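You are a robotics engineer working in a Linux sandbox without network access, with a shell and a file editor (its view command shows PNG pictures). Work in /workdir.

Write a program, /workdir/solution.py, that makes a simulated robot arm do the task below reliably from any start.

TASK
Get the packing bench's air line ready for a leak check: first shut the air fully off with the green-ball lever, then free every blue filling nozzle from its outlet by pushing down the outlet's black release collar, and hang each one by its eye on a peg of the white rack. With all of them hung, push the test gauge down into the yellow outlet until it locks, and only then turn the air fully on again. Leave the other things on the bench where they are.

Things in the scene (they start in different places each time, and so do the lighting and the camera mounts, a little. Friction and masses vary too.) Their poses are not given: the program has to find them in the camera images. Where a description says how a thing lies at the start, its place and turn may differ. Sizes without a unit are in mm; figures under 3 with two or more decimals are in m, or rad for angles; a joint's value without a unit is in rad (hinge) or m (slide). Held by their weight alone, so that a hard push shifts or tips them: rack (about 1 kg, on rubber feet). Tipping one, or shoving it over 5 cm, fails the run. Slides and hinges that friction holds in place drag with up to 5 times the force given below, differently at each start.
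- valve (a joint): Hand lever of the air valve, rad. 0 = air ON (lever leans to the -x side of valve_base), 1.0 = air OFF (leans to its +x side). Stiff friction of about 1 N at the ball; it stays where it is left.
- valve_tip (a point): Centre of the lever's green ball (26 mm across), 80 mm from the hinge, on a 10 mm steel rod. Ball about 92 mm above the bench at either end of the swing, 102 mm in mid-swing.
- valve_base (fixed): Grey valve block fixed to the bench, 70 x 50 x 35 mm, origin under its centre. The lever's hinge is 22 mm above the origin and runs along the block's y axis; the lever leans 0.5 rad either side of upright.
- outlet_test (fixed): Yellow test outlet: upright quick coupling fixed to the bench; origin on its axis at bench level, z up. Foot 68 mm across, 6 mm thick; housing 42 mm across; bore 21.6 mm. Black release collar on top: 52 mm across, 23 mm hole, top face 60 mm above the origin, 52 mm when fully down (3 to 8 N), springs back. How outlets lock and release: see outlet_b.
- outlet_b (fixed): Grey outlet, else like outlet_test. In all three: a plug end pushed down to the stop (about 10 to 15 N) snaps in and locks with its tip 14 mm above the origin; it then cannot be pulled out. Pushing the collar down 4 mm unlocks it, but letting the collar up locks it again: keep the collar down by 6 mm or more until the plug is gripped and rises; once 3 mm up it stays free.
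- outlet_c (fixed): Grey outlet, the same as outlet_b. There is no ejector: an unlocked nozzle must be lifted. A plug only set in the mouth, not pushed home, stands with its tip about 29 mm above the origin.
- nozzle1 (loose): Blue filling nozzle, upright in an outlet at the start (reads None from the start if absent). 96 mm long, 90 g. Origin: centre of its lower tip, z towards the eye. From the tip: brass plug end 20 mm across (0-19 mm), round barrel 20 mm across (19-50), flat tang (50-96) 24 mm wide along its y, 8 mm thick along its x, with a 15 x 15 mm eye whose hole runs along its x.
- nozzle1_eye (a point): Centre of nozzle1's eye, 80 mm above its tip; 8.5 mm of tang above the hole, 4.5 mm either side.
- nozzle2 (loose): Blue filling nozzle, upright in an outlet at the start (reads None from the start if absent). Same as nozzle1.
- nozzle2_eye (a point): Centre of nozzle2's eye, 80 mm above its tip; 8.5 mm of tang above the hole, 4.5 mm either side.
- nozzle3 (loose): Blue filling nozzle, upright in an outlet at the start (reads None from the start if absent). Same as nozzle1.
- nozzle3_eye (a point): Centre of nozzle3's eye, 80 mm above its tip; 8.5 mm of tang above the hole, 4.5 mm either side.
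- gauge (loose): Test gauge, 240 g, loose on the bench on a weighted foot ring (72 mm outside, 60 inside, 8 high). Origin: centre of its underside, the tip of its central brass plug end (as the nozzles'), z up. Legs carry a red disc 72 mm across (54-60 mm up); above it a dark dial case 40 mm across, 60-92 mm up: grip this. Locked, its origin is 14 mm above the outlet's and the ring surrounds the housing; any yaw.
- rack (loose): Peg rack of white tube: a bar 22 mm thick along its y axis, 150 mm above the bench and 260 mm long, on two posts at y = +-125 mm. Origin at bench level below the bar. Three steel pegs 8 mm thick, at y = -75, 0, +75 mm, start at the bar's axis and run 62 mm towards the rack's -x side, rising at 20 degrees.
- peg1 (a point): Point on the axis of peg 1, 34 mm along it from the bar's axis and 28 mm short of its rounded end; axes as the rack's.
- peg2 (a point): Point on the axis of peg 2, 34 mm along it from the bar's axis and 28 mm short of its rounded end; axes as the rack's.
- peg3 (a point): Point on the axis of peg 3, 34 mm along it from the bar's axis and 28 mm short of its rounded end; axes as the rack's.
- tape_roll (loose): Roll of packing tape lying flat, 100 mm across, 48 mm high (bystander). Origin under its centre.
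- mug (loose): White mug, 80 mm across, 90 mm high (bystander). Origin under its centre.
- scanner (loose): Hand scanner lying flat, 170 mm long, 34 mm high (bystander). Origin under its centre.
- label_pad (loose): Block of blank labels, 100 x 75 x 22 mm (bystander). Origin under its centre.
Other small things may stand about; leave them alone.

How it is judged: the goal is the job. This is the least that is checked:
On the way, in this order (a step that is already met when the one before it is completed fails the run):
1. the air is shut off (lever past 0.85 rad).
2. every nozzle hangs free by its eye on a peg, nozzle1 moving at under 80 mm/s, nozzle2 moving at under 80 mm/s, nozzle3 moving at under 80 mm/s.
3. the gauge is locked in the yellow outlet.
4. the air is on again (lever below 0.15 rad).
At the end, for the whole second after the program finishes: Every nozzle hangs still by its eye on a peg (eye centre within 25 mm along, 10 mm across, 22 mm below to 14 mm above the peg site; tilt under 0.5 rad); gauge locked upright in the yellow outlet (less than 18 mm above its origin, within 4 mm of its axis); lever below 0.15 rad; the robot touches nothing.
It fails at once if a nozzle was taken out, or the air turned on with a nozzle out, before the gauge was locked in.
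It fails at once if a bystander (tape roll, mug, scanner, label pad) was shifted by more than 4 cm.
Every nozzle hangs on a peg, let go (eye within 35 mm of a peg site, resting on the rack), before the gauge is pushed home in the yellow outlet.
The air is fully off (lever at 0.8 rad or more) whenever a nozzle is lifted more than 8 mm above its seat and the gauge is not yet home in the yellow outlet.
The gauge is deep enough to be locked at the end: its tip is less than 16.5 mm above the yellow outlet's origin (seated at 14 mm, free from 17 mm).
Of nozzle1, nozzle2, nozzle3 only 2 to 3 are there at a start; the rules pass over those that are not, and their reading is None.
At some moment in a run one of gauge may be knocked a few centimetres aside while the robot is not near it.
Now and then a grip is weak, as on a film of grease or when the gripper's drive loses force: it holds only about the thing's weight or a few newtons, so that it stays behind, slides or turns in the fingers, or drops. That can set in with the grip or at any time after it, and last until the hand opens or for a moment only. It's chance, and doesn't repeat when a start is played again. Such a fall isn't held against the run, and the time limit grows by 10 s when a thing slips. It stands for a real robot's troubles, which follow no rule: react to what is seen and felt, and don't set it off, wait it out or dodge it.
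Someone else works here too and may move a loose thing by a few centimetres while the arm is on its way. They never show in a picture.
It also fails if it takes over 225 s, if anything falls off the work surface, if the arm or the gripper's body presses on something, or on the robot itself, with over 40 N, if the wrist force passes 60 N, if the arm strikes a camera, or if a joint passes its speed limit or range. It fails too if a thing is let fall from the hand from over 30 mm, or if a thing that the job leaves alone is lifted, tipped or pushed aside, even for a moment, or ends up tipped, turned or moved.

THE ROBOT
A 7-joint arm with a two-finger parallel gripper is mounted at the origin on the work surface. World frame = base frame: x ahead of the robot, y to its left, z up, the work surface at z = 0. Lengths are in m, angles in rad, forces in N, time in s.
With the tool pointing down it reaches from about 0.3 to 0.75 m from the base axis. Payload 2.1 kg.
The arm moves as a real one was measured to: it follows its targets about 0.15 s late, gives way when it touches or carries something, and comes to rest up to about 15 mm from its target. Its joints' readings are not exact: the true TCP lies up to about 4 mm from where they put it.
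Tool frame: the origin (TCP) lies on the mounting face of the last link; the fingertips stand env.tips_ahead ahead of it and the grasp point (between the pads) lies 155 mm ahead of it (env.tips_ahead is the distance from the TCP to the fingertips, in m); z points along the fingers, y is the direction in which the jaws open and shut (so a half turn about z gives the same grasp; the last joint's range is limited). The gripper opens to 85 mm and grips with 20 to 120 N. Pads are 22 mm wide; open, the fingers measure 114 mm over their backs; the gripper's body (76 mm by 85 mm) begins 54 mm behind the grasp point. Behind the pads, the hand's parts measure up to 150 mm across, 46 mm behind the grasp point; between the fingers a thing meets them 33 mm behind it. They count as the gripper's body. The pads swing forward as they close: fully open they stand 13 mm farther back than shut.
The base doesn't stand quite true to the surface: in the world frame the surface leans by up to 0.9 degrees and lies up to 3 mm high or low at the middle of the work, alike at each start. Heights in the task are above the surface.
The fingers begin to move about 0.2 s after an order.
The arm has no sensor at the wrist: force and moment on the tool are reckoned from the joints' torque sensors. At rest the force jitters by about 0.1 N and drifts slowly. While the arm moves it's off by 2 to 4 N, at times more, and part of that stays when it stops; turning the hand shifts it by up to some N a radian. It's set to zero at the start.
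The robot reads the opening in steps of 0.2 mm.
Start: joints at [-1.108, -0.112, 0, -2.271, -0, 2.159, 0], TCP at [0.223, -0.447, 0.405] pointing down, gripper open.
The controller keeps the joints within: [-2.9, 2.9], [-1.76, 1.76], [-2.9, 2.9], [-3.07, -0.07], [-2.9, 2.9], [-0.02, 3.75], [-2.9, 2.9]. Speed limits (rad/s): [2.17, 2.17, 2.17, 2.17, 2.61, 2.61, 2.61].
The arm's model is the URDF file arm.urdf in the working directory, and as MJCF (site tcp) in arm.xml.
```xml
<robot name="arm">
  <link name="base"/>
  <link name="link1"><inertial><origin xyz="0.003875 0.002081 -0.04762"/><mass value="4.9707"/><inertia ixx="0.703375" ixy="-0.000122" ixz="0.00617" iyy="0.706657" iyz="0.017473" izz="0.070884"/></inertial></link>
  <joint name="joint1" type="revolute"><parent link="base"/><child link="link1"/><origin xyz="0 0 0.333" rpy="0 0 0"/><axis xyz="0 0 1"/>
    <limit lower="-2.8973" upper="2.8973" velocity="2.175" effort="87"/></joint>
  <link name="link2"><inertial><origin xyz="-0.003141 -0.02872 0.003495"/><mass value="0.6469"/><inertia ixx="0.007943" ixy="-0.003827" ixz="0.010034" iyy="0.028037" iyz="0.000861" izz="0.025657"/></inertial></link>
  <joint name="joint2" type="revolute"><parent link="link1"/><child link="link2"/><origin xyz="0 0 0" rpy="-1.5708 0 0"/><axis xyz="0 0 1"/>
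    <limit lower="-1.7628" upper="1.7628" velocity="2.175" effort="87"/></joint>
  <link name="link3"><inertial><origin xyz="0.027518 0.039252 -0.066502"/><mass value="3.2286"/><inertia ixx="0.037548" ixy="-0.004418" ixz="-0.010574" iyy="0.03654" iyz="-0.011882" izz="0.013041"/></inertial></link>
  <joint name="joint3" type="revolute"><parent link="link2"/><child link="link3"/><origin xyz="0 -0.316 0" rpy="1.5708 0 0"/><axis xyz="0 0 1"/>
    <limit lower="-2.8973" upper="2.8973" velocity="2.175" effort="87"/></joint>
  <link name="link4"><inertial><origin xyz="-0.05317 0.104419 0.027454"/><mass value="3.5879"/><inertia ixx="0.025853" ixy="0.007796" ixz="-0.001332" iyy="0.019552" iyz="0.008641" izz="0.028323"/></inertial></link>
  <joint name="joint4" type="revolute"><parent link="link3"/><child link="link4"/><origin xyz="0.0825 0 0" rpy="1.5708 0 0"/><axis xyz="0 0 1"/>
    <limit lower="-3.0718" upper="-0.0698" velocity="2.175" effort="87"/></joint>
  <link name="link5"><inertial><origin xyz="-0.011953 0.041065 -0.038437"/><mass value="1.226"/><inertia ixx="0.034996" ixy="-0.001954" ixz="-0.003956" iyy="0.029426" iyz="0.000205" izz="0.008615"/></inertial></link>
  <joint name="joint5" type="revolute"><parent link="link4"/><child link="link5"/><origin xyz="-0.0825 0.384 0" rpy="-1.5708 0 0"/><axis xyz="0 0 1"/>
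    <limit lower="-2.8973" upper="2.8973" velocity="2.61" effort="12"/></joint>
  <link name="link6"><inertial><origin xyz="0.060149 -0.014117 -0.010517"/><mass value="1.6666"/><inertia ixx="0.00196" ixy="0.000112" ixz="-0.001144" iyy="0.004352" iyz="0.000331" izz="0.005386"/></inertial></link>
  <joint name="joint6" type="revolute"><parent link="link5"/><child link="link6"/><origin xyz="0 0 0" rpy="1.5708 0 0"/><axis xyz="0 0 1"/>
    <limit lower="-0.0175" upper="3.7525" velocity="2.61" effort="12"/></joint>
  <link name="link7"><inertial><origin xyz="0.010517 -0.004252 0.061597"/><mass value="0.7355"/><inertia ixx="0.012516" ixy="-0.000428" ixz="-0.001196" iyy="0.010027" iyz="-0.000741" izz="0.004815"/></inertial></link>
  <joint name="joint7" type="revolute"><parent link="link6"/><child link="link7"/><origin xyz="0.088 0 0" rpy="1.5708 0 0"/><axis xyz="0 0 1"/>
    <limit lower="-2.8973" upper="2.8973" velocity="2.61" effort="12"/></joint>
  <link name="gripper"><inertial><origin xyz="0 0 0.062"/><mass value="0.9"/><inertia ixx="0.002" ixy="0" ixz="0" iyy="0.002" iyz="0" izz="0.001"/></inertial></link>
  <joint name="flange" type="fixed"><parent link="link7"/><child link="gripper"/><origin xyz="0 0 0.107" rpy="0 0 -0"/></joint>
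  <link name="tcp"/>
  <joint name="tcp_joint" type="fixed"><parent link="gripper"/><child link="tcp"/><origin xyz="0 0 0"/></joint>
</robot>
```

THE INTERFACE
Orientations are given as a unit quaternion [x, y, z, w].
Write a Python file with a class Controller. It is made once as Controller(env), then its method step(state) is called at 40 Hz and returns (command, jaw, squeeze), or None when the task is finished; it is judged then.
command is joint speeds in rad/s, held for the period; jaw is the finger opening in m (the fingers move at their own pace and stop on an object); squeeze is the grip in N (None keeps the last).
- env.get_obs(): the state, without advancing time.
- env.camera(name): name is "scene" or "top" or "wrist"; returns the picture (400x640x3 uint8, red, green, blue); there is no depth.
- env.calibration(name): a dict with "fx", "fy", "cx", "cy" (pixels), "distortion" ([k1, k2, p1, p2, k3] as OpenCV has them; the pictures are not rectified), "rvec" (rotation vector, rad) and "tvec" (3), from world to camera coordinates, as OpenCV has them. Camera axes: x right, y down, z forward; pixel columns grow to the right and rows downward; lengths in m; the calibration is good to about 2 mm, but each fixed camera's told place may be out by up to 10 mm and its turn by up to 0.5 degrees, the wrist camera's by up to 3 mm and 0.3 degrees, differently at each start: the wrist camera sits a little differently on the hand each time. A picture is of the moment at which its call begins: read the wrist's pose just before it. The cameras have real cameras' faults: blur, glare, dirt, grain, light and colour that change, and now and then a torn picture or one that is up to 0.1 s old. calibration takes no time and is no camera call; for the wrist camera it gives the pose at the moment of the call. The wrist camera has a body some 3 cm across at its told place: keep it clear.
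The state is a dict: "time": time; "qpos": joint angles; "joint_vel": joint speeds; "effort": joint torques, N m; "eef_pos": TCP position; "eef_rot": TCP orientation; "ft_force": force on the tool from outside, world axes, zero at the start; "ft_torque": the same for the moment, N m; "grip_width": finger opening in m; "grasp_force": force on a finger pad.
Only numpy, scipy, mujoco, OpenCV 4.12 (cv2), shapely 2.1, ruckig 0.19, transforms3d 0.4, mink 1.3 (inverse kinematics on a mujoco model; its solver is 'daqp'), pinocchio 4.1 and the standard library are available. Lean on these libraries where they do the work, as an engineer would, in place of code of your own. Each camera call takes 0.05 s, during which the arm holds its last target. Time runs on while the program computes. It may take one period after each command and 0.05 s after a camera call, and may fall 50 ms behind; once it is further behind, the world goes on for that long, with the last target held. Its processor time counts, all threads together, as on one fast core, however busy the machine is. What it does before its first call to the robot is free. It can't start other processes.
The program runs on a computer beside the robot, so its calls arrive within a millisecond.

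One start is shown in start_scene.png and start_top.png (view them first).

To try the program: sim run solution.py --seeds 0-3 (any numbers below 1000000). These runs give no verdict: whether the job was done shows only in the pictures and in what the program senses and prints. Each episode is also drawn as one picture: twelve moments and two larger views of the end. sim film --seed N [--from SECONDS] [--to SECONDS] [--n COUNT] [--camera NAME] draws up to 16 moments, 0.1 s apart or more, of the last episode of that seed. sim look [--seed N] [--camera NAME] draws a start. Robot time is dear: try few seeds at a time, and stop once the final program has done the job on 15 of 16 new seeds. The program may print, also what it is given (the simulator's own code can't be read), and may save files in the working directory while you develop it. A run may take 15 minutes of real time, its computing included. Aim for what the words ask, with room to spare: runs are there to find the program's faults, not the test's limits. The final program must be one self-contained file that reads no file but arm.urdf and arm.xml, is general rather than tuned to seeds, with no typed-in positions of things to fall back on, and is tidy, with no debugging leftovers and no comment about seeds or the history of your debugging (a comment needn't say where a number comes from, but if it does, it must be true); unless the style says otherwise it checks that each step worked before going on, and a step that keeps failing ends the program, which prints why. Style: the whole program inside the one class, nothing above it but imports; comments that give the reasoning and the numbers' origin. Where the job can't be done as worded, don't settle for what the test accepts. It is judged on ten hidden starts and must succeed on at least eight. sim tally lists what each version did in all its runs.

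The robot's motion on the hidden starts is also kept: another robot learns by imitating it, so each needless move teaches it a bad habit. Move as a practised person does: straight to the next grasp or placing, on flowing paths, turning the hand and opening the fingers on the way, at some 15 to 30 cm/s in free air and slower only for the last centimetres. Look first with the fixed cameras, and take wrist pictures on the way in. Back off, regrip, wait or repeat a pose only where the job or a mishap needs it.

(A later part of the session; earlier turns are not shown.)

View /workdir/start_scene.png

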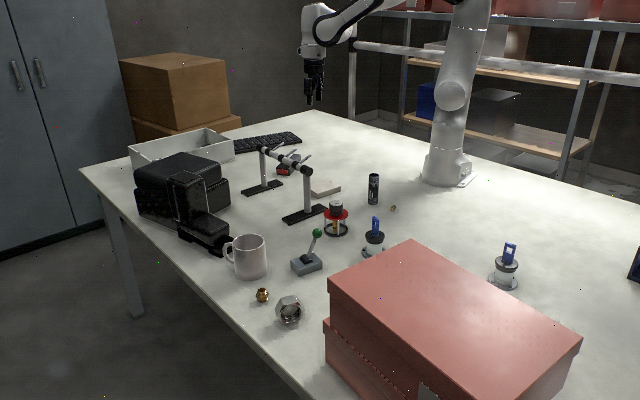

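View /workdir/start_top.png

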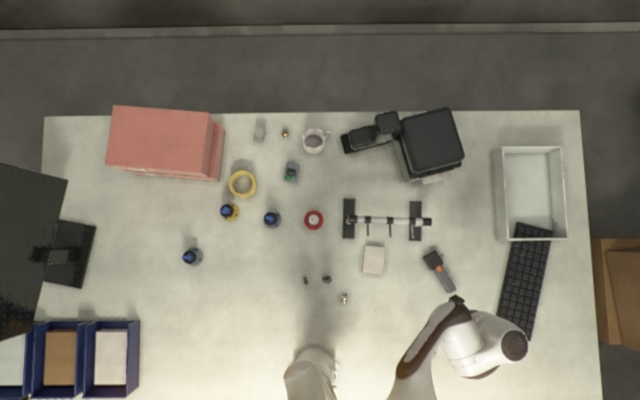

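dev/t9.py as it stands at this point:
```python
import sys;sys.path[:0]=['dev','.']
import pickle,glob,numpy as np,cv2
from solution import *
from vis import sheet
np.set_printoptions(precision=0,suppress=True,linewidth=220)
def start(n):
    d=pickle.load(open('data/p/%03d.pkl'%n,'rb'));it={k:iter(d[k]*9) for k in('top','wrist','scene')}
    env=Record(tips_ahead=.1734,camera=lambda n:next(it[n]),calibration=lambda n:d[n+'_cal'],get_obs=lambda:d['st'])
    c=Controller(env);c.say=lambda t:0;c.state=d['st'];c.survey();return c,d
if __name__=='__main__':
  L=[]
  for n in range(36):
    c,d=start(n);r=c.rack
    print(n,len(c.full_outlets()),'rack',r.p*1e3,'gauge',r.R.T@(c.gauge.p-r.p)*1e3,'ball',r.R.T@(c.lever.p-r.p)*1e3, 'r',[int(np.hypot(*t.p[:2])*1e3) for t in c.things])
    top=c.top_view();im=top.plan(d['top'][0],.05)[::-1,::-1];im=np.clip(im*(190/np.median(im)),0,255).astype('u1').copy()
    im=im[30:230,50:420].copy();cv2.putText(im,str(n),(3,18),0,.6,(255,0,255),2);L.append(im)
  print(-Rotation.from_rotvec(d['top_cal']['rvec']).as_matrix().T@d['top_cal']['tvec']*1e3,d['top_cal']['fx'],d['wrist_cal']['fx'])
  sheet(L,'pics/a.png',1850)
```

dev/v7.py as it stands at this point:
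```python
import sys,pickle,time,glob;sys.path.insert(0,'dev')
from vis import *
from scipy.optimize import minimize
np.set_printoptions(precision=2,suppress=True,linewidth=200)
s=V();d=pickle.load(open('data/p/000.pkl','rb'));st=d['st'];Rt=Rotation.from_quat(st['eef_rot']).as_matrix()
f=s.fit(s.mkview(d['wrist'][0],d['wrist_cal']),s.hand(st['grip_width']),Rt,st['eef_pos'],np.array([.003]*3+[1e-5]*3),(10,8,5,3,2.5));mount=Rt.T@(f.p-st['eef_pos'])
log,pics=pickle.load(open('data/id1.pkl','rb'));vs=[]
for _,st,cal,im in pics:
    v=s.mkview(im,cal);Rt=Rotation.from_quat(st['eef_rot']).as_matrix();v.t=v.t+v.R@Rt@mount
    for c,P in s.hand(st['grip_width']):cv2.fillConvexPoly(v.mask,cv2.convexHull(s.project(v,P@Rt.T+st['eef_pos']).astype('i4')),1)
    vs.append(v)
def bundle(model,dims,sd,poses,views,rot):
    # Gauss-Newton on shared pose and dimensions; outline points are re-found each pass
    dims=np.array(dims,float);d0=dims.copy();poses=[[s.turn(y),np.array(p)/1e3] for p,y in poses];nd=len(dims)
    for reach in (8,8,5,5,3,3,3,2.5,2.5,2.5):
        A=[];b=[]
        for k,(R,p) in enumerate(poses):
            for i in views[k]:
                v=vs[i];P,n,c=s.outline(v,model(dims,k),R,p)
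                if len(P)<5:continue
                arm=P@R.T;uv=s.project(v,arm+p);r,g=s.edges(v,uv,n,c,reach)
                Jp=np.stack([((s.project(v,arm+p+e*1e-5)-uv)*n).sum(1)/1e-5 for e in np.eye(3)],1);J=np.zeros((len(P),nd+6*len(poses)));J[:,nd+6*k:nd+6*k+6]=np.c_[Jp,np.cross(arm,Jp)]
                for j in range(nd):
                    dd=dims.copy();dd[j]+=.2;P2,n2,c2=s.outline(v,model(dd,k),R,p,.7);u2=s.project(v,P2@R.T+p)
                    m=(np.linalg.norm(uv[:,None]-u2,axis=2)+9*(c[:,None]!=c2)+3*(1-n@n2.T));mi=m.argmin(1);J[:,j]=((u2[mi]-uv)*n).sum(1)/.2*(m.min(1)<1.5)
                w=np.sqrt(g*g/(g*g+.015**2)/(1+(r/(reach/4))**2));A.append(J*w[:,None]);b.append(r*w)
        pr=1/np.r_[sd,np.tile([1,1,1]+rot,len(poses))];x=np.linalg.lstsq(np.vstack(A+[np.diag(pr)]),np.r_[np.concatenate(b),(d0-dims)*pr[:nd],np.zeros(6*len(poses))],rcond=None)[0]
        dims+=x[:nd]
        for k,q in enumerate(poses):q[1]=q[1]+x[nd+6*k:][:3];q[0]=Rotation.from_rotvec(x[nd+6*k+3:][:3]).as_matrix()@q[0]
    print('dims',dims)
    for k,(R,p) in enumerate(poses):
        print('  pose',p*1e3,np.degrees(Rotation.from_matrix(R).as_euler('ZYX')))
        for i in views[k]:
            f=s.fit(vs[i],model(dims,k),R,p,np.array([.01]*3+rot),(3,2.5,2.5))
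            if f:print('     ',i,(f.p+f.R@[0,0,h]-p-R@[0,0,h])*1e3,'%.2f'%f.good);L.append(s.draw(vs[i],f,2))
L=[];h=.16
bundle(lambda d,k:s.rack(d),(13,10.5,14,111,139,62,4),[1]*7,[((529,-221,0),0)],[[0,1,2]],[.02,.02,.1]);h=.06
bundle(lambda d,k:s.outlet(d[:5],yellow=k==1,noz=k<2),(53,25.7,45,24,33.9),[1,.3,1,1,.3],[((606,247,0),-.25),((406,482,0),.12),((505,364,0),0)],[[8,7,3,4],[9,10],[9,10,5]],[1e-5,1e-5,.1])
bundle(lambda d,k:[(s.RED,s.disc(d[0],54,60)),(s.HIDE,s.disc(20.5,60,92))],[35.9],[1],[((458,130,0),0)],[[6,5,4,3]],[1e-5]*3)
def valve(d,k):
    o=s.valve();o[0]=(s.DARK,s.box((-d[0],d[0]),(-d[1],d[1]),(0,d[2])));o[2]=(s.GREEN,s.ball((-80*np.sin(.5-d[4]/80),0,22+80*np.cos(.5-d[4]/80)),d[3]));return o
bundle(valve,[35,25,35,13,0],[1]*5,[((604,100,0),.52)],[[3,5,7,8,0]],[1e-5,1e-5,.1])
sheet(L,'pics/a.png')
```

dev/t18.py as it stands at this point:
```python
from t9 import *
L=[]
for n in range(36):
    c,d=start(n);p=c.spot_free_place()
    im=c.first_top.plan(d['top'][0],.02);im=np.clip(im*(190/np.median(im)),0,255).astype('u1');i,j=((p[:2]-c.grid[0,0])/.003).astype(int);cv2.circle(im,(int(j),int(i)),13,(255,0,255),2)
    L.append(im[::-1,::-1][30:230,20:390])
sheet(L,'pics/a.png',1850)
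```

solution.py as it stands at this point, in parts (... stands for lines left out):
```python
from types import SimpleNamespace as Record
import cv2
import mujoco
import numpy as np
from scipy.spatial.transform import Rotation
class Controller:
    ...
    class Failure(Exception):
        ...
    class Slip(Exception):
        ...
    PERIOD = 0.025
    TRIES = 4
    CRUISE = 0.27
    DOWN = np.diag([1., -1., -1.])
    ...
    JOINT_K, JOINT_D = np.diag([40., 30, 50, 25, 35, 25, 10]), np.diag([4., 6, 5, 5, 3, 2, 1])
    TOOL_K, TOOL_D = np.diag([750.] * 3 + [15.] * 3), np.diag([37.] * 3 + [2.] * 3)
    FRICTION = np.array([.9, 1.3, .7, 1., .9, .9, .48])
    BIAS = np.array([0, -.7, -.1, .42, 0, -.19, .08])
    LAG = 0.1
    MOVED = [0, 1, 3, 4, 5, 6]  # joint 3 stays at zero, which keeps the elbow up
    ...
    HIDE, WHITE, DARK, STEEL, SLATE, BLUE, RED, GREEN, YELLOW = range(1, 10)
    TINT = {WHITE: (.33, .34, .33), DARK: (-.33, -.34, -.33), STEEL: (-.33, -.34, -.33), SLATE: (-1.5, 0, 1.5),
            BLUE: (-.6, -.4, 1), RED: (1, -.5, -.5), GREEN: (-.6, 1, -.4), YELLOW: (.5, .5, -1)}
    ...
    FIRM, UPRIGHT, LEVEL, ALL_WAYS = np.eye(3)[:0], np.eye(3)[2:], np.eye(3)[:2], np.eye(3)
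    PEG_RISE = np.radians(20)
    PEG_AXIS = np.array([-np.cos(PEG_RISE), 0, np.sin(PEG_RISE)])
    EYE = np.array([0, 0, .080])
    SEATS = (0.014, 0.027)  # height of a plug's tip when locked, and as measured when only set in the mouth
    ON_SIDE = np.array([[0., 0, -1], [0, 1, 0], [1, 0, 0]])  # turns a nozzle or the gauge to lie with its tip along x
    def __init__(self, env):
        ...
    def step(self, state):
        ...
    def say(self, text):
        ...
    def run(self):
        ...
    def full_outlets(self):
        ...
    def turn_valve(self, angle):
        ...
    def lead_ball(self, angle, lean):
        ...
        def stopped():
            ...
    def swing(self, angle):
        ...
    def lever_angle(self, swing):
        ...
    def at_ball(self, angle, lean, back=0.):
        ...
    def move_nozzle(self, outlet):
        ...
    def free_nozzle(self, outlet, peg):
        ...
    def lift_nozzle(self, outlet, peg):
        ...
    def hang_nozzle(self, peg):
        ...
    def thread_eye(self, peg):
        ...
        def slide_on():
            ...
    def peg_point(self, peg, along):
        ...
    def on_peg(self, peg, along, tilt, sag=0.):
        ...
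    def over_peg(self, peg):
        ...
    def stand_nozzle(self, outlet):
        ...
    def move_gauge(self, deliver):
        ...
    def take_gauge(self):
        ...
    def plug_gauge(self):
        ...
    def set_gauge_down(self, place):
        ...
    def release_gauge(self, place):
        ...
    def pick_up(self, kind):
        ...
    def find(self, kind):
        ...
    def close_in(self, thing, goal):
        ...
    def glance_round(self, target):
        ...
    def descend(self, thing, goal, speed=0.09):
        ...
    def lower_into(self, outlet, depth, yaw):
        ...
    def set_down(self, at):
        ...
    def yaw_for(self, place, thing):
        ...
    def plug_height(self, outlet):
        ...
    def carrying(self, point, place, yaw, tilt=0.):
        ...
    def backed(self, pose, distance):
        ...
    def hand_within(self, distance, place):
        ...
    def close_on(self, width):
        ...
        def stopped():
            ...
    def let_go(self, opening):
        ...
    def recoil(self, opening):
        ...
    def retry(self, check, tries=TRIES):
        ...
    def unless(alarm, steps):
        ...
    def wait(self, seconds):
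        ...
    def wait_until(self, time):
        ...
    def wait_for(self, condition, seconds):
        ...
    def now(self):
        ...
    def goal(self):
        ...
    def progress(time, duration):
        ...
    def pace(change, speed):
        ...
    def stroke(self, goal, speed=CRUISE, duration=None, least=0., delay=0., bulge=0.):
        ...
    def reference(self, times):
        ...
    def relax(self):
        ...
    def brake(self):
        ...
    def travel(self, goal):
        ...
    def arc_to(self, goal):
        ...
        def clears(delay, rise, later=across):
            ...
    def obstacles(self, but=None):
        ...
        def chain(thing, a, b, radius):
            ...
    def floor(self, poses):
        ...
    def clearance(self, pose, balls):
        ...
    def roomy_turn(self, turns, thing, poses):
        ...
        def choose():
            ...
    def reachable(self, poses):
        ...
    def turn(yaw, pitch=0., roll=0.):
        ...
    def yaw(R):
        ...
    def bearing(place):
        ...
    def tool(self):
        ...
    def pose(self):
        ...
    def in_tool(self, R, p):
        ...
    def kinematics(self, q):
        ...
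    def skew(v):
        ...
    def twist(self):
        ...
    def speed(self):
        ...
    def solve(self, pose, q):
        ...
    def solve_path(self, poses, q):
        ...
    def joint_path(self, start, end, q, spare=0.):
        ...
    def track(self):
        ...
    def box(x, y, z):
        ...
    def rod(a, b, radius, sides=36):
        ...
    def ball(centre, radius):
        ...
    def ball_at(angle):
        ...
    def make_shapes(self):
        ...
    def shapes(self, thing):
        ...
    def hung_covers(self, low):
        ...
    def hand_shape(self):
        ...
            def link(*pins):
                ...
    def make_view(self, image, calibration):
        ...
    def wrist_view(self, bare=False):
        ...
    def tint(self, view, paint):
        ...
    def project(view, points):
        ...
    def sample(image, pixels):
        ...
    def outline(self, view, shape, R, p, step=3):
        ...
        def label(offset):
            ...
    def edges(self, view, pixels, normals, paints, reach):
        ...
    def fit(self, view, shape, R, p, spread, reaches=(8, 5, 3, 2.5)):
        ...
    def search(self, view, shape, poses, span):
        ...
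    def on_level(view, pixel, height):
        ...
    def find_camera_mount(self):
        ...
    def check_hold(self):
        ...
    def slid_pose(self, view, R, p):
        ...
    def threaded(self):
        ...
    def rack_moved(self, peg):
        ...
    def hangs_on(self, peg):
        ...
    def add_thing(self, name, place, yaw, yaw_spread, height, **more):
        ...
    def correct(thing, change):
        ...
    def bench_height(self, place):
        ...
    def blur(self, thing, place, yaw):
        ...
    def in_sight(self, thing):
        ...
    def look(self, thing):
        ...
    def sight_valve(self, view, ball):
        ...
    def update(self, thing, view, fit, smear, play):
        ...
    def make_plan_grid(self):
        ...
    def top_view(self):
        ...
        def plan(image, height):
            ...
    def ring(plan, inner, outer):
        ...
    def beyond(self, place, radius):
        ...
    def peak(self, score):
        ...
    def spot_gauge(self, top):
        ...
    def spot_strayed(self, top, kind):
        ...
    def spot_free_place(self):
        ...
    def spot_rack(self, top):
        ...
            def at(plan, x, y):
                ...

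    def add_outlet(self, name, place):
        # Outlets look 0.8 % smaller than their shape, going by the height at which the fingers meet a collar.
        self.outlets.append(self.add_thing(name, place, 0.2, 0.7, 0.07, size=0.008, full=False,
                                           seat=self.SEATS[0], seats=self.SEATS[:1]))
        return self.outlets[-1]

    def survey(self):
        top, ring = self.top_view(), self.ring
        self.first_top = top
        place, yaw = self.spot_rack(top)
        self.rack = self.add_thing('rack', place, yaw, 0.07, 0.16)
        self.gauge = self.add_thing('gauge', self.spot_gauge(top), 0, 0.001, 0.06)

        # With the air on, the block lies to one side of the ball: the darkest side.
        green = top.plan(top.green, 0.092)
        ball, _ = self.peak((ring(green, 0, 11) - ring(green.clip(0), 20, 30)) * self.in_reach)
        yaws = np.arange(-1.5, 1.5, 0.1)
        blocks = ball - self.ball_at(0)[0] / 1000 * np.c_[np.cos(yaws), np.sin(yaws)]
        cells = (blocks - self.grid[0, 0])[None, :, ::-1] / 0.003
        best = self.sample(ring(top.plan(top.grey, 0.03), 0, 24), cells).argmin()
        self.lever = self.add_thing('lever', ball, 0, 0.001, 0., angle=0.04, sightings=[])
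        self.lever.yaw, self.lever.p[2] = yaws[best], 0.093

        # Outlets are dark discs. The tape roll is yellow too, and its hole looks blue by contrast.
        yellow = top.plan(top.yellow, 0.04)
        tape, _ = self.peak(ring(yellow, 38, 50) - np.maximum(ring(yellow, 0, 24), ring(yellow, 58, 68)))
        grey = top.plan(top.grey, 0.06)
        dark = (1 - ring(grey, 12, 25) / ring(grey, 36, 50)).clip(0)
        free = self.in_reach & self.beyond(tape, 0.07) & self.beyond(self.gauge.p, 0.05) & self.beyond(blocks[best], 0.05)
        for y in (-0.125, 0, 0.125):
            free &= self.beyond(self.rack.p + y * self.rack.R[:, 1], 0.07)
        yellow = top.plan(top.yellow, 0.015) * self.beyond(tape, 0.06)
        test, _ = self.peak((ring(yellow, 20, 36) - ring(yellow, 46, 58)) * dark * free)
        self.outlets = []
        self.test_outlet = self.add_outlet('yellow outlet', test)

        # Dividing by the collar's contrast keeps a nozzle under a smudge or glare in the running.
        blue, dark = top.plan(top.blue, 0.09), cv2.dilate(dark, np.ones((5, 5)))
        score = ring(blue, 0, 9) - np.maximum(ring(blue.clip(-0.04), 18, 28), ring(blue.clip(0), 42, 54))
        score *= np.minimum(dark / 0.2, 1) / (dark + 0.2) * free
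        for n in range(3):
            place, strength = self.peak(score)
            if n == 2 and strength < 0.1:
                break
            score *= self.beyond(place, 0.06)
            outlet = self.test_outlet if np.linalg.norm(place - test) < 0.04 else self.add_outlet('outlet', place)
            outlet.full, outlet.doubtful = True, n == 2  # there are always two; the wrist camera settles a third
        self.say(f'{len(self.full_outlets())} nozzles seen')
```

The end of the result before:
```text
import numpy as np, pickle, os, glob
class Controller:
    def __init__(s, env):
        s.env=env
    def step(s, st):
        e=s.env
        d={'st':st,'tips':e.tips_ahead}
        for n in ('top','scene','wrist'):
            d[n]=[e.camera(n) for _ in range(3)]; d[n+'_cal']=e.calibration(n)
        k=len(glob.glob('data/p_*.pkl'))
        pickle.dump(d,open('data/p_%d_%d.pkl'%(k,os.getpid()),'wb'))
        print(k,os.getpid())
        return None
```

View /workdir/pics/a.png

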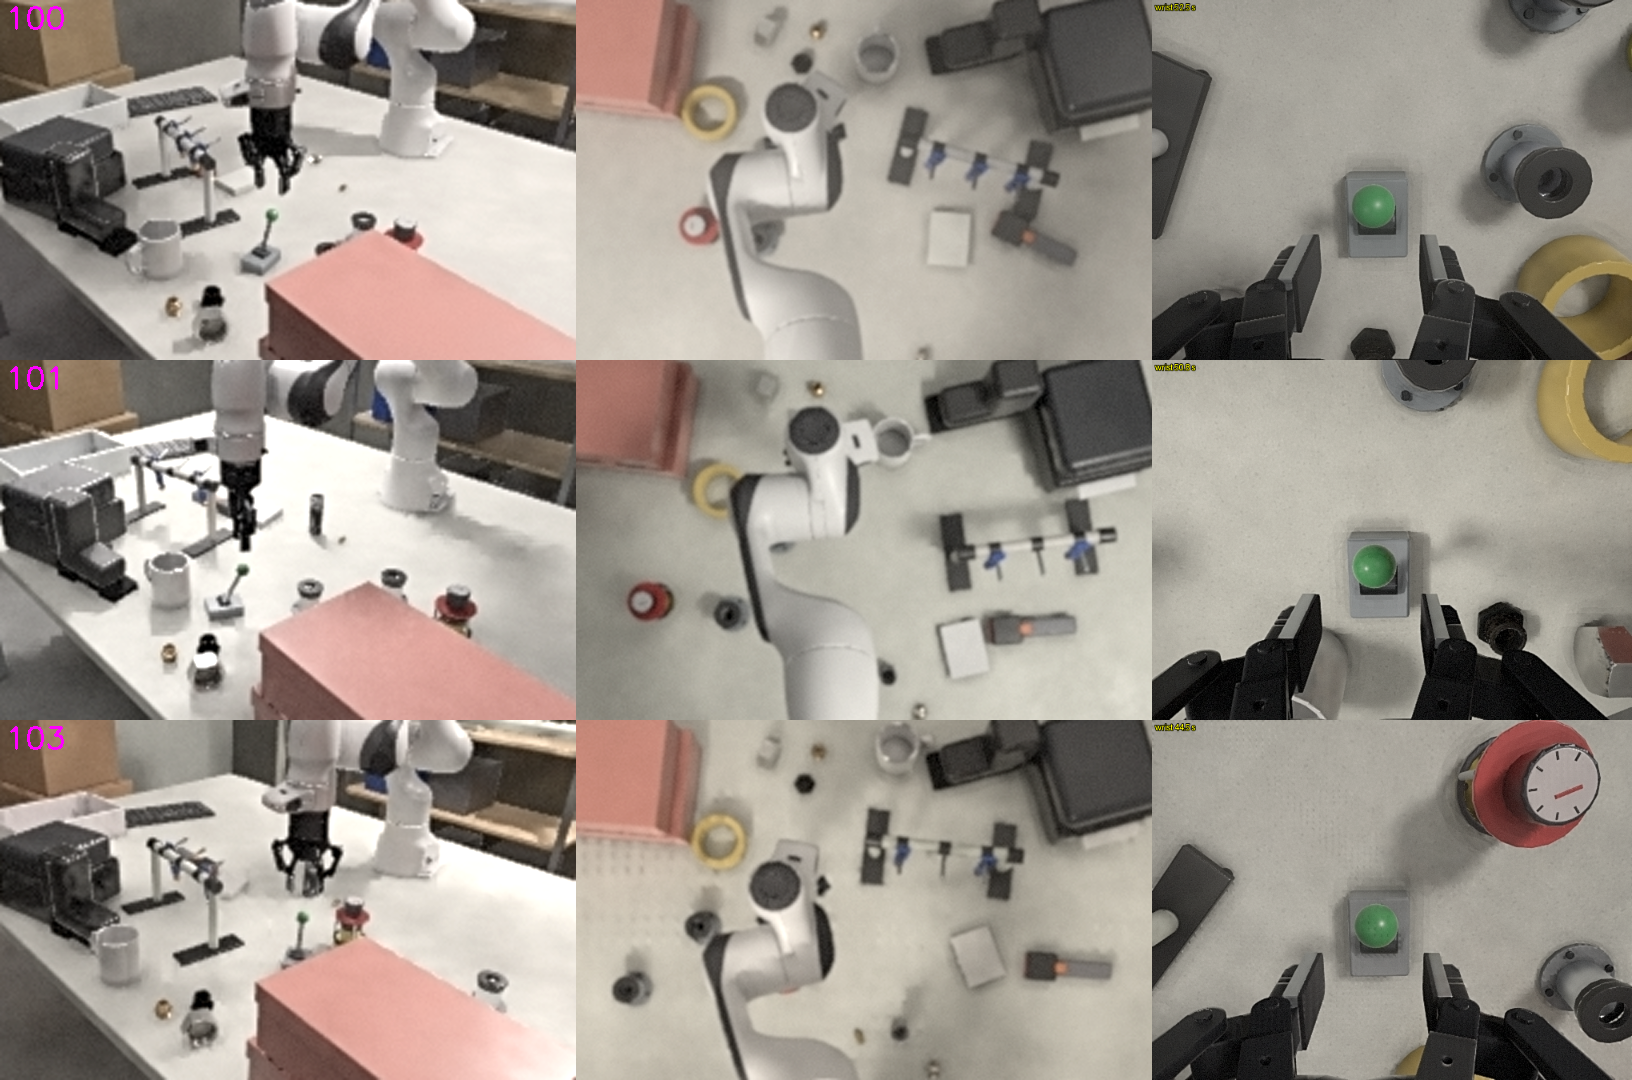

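```bash
cd /workdir && time sim look --seed 102 --camera top; ls -t pics | head -2; python3 -c "
import cv2,glob,os;f=max(glob.glob('pics/look*'),key=os.path.getmtime);print(f,cv2.imread(f).shape)"
```

```text
picture: /workdir/pics/look_3.png
look_3.png
a.png
pics/look_3.png (400, 640, 3)

real	0m1.783s
user	0m0.059s
sys	0m0.013s
```

```bash
cd /workdir && mkdir -p data/l && cp pics/look_3.png data/l/102.png && for s in $(seq 300 379); do f=$(sim look --seed $s --camera top | sed 's/picture: //'); mv $f data/l/$s.png; done
cat > dev/t19.py <<'E'
from t9 import *
d0=pickle.load(open('data/p/000.pkl','rb'))
def look(n):
    im=cv2.imread('data/l/%s.png'%n)[...,::-1].copy()
    env=Record(tips_ahead=.1734,camera=lambda k:im,calibration=lambda k:d0[k+'_cal'],get_obs=lambda:d0['st'])
    c=Controller(env);c.say=lambda t:0;c.state=d0['st'];c.survey();c.solved=c.state['qpos'].copy();c.base=c.pose();return c,im
if __name__=='__main__':
  L=[]
  for n in [102]+list(range(300,380)):
    c,im=look(n);r=c.rack;c.jaw=.044;g=c.gauge
    try:lean=c.roomy_turn([(0,0,r) for r in (0,.2,-.2,.4,-.4)],c.lever,lambda l:[c.at_ball(a,l) for a in(0,.5,1)])();room=min(c.clearance(c.at_ball(a,lean),c.obstacles(c.lever)) for a in(0,.5,1))
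    except c.Failure:lean=None;room=0
    x,y,_=(g.p-c.rack.p)@c.rack.R;way=-.115<x<.04 and abs(y)<.125
    if not way:c.hung=[-.075,0,.075]
    c.jaw=.062
    at = lambda turn, back=0.: c.backed(np.r_[g.p + g.R[:, 2] * 0.079, turn], back - 0.012)
    hover = lambda turn: at(turn, 0.05 + 0.07 * abs(np.sin(turn[1])))
    turns = [(yaw, pitch, 0) for pitch in (0, -.3, .3, -.6, -.85, -1.05) for yaw in (0,.2,-.2, .4, -.4, .8, -.8)]
    try:tu=c.roomy_turn(turns,g,lambda t:[hover(t),at(t)])()
    except c.Failure:tu=None
    if lean!=(0,0,0) or tu!=(0,0,0) or way:print(n,'lean',lean,'%.0f'%(room*1e3),'ball',(c.lever.p-r.p)@r.R*1e3,'yaw %.1f'%(c.lever.yaw-c.yaw(r.R)),'| gauge',way,tu,np.r_[x,y]*1e3)
    p=c.first_top.plan(im,.05);p=np.clip(p*(190/np.median(p)),0,255).astype('u1')
    for t in c.things:
        i,j=((t.p[:2]-c.grid[0,0])/.003).astype(int);cv2.circle(p,(int(j),int(i)),15,(0,0,255) if getattr(t,'full',0) else (255,0,255),1)
    p=cv2.resize(p[::-1,::-1][30:210,50:400],None,fx=.77,fy=.77,interpolation=cv2.INTER_AREA);cv2.putText(p,str(n),(3,14),0,.5,(255,0,255),2);L.append(p)
  sheet(L,'pics/a.png',1900)
E
python3 dev/t19.py
```

View /workdir/pics/a.png

```text
102 lean None 0 ball [-54.  12.  93.] yaw 0.6 | gauge False (0, 0, 0) [-263.   53.]
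304 lean (0, 0, 0) 87 ball [-230.  208.   93.] yaw -0.1 | gauge True (0.4, -0.6, 0) [-85.  33.]
306 lean (0, 0, -0.4) 20 ball [-40. 207.  93.] yaw -0.1 | gauge False (0, 0, 0) [-201.   63.]
308 lean (0, 0, -0.2) 26 ball [-36. 225.  93.] yaw -0.1 | gauge False (0, 0, 0) [-146.  285.]
317 lean (0, 0, -0.2) 29 ball [-28. 264.  93.] yaw -0.6 | gauge False (0, 0, 0) [-121.   74.]
320 lean (0, 0, 0) 107 ball [117. 426.  93.] yaw 0.3 | gauge False (0.8, 0, 0) [ -9. 216.]
326 lean (0, 0, 0) 45 ball [119.  88.  93.] yaw 0.2 | gauge True (0.2, 0.3, 0) [37. 32.]
331 lean (0, 0, 0) 68 ball [108. 227.  93.] yaw 0.1 | gauge False (-0.4, 0, 0) [ -1. 223.]
333 lean None 0 ball [-166.   52.   93.] yaw 0.2 | gauge False (0, 0, 0) [-209.  180.]
357 lean (0, 0, 0) 47 ball [-125.  311.   93.] yaw -0.3 | gauge True (0.2, -0.3, 0) [-113.   35.]
358 lean (0, 0, -0.4) 4 ball [167. 234.  93.] yaw -0.9 | gauge False (0, 0, 0) [109. 211.]
359 lean (0, 0, -0.2) 20 ball [-23. 227.  93.] yaw -0.3 | gauge False (0, 0, 0) [-121.  275.]
369 lean (0, 0, 0) 61 ball [-204.  159.   93.] yaw 0.4 | gauge True (0.2, -0.6, 0) [-69.  12.]
370 lean (0, 0, -0.2) 16 ball [ 33. 199.  93.] yaw 0.2 | gauge False (0, 0, 0) [-143.  114.]
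377 lean (0, 0, -0.2) 18 ball [-14. 216.  93.] yaw -0.1 | gauge True (0.2, -0.6, 0) [-86.  38.]
378 lean (0, 0, -0.4) 12 ball [-89. 223.  93.] yaw -0.3 | gauge False (0, 0, 0) [ 51. 258.]
```

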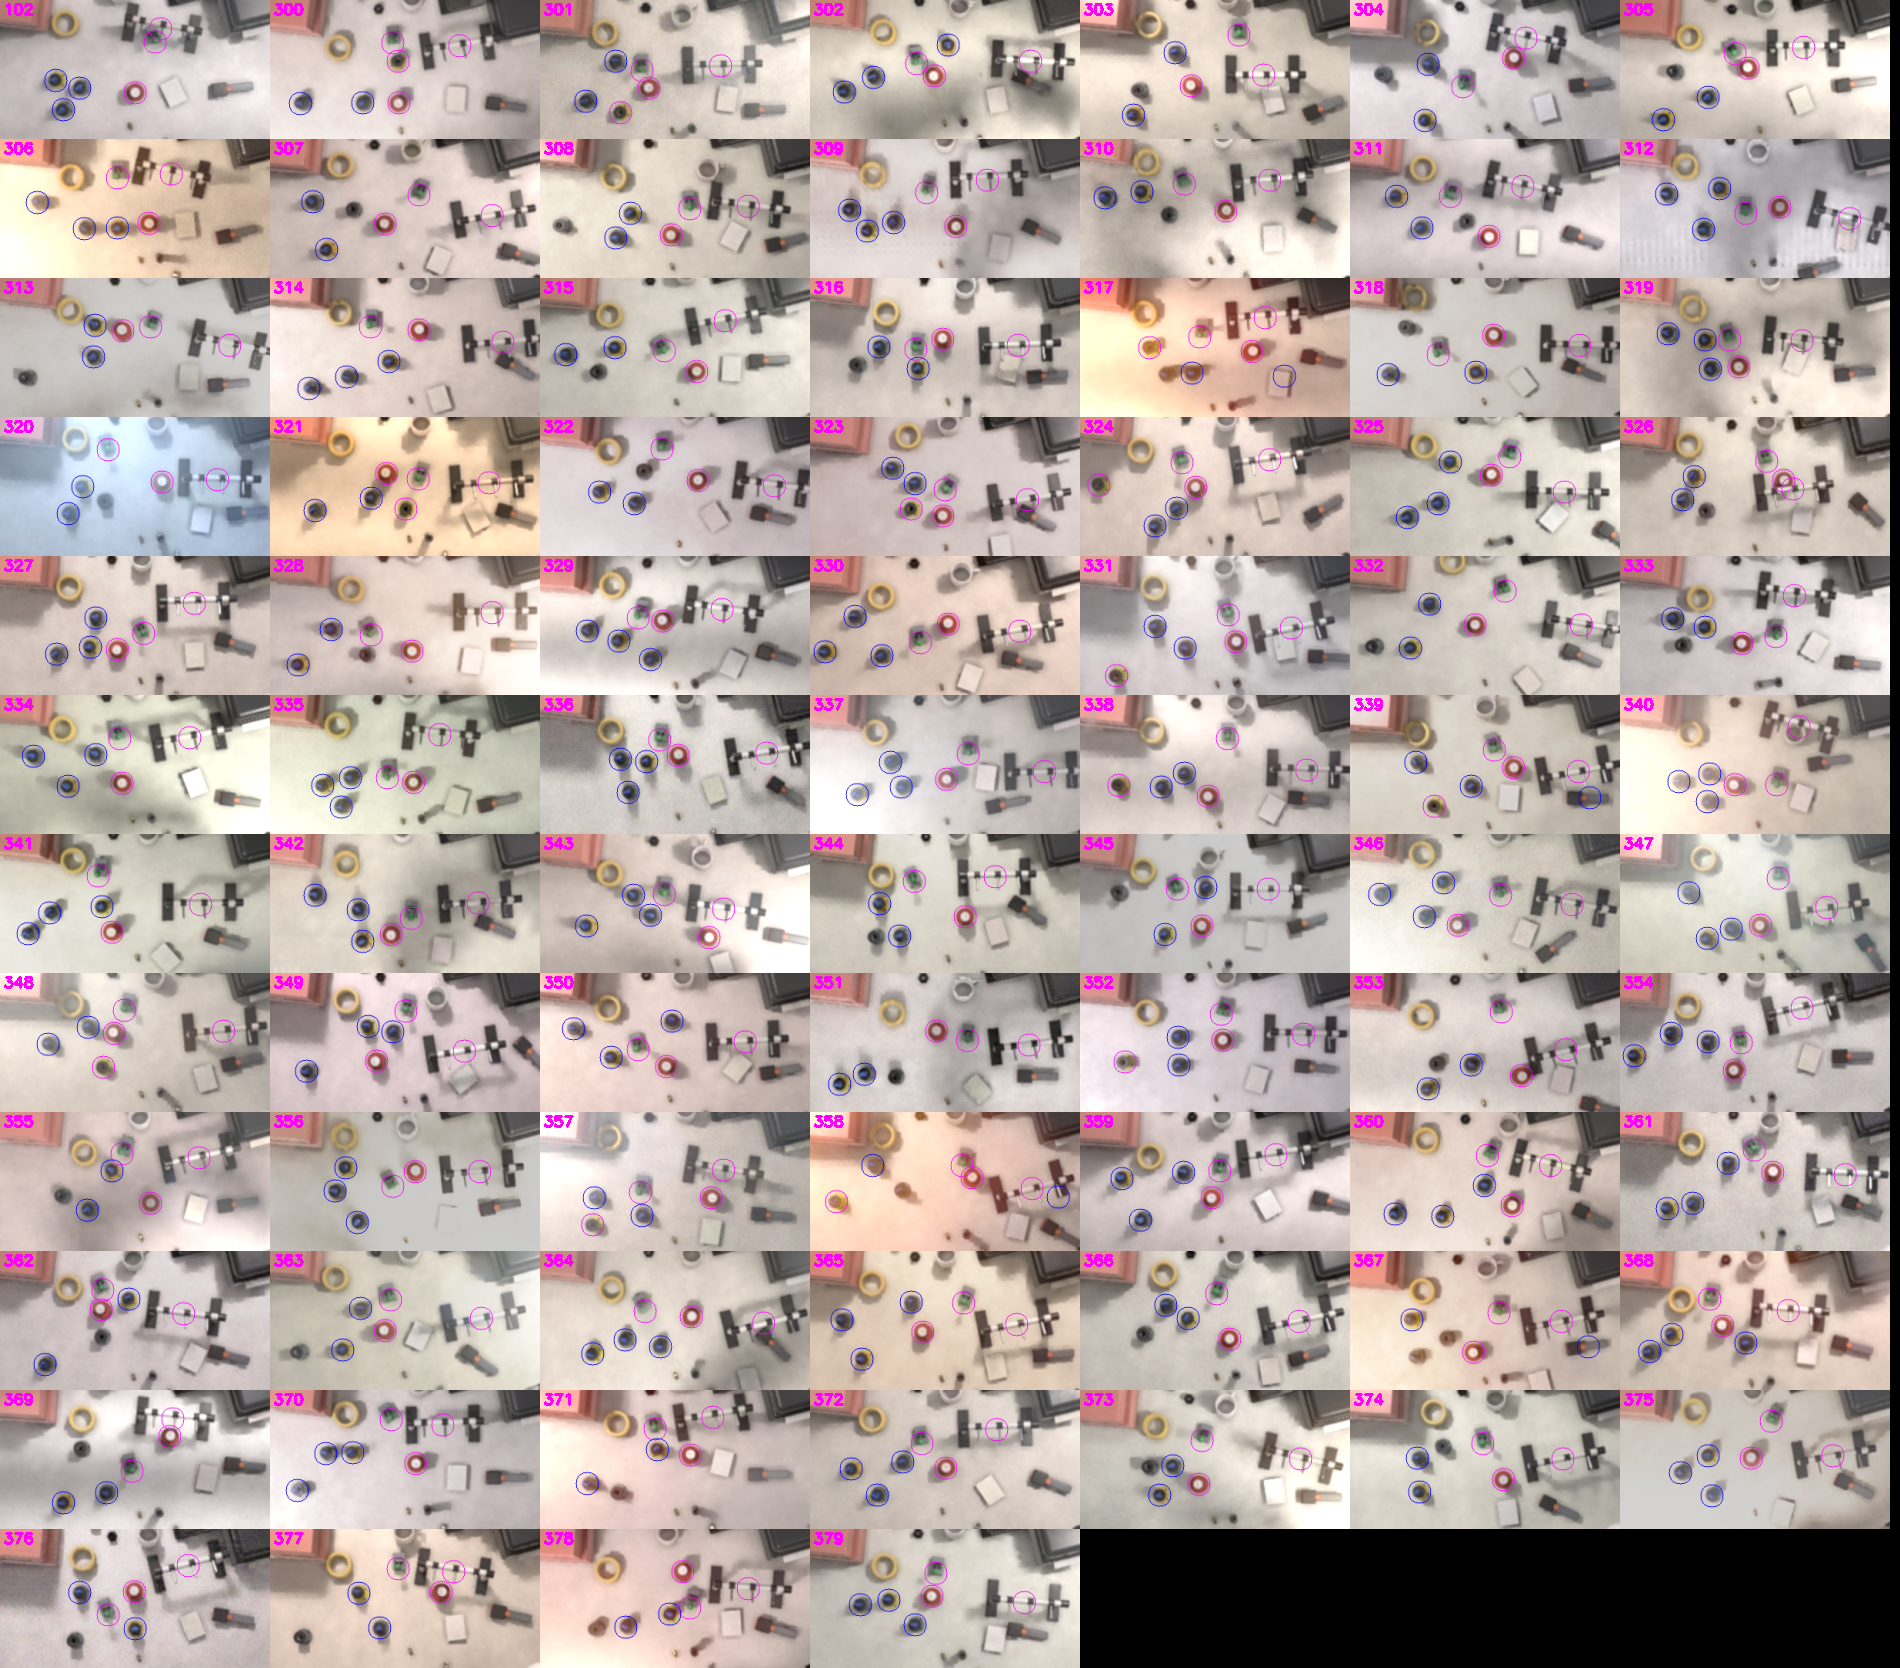

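```bash
cd /workdir && cat > dev/t20.py <<'E'
from t19 import *
L=[]
for n in (317,339,358,367,306,371,378,340):
    c,im=look(n);t=c.first_top
    p=t.plan(im,.07);p=np.clip(p*(190/np.median(p)),0,255).astype('u1')
    b=np.repeat(np.clip(128+t.plan(t.blue,.07)*700,0,255).astype('u1')[...,None],3,2)
    for k in c.things:
        i,j=((k.p[:2]-c.grid[0,0])/.003).astype(int);cv2.circle(p,(int(j),int(i)),18,(0,0,255) if getattr(k,'full',0) else (255,0,255),1)
    r=np.hstack([x[::-1,::-1][40:200,60:375] for x in(p,b)]);r=cv2.resize(r,None,fx=1.5,fy=1.5,interpolation=cv2.INTER_CUBIC);cv2.putText(r,str(n),(3,14),0,.5,(255,0,255),2);L.append(r)
sheet(L,'pics/a.png',1900)
E
python3 dev/t20.py; grep -n "def survey" -A45 solution.py
```

View /workdir/pics/a.png

```text
1540:    def survey(self):
1541-        top, ring = self.top_view(), self.ring
1542-        self.first_top = top
1543-        place, yaw = self.spot_rack(top)
1544-        self.rack = self.add_thing('rack', place, yaw, 0.07, 0.16)
1545-        self.gauge = self.add_thing('gauge', self.spot_gauge(top), 0, 0.001, 0.06)
1546-
1547-        # With the air on, the block lies to one side of the ball: the darkest side.
1548-        green = top.plan(top.green, 0.092)
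1549-        ball, _ = self.peak((ring(green, 0, 11) - ring(green.clip(0), 20, 30)) * self.in_reach)
1550-        yaws = np.arange(-1.5, 1.5, 0.1)
1551-        blocks = ball - self.ball_at(0)[0] / 1000 * np.c_[np.cos(yaws), np.sin(yaws)]
1552-        cells = (blocks - self.grid[0, 0])[None, :, ::-1] / 0.003
1553-        best = self.sample(ring(top.plan(top.grey, 0.03), 0, 24), cells).argmin()
1554-        self.lever = self.add_thing('lever', ball, 0, 0.001, 0., angle=0.04, sightings=[])
1555-        self.lever.yaw, self.lever.p[2] = yaws[best], 0.093
1556-
1557-        # Outlets are dark discs. The tape roll is yellow too, and its hole looks blue by contrast.
1558-        yellow = top.plan(top.yellow, 0.04)
1559-        tape, _ = self.peak(ring(yellow, 38, 50) - np.maximum(ring(yellow, 0, 24), ring(yellow, 58, 68)))
1560-        grey = top.plan(top.grey, 0.06)
1561-        dark = (1 - ring(grey, 12, 25) / ring(grey, 36, 50)).clip(0)
1562-        free = self.in_reach & self.beyond(tape, 0.07) & self.beyond(self.gauge.p, 0.05) & self.beyond(blocks[best], 0.05)
1563-        for y in (-0.125, 0, 0.125):
1564-            free &= self.beyond(self.rack.p + y * self.rack.R[:, 1], 0.07)
1565-        yellow = top.plan(top.yellow, 0.015) * self.beyond(tape, 0.06)
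1566-        test, _ = self.peak((ring(yellow, 20, 36) - ring(yellow, 46, 58)) * dark * free)
1567-        self.outlets = []
1568-        self.test_outlet = self.add_outlet('yellow outlet', test)
1569-
1570-        # Dividing by the collar's contrast keeps a nozzle under a smudge or glare in the running.
1571-        blue, dark = top.plan(top.blue, 0.09), cv2.dilate(dark, np.ones((5, 5)))
1572-        score = ring(blue, 0, 9) - np.maximum(ring(blue.clip(-0.04), 18, 28), ring(blue.clip(0), 42, 54))
1573-        score *= np.minimum(dark / 0.2, 1) / (dark + 0.2) * free
1574-        for n in range(3):
1575-            place, strength = self.peak(score)
1576-            if n == 2 and strength < 0.1:
1577-                break
1578-            score *= self.beyond(place, 0.06)
1579-            outlet = self.test_outlet if np.linalg.norm(place - test) < 0.04 else self.add_outlet('outlet', place)
1580-            outlet.full, outlet.doubtful = True, n == 2  # there are always two; the wrist camera settles a third
1581-        self.say(f'{len(self.full_outlets())} nozzles seen')
```

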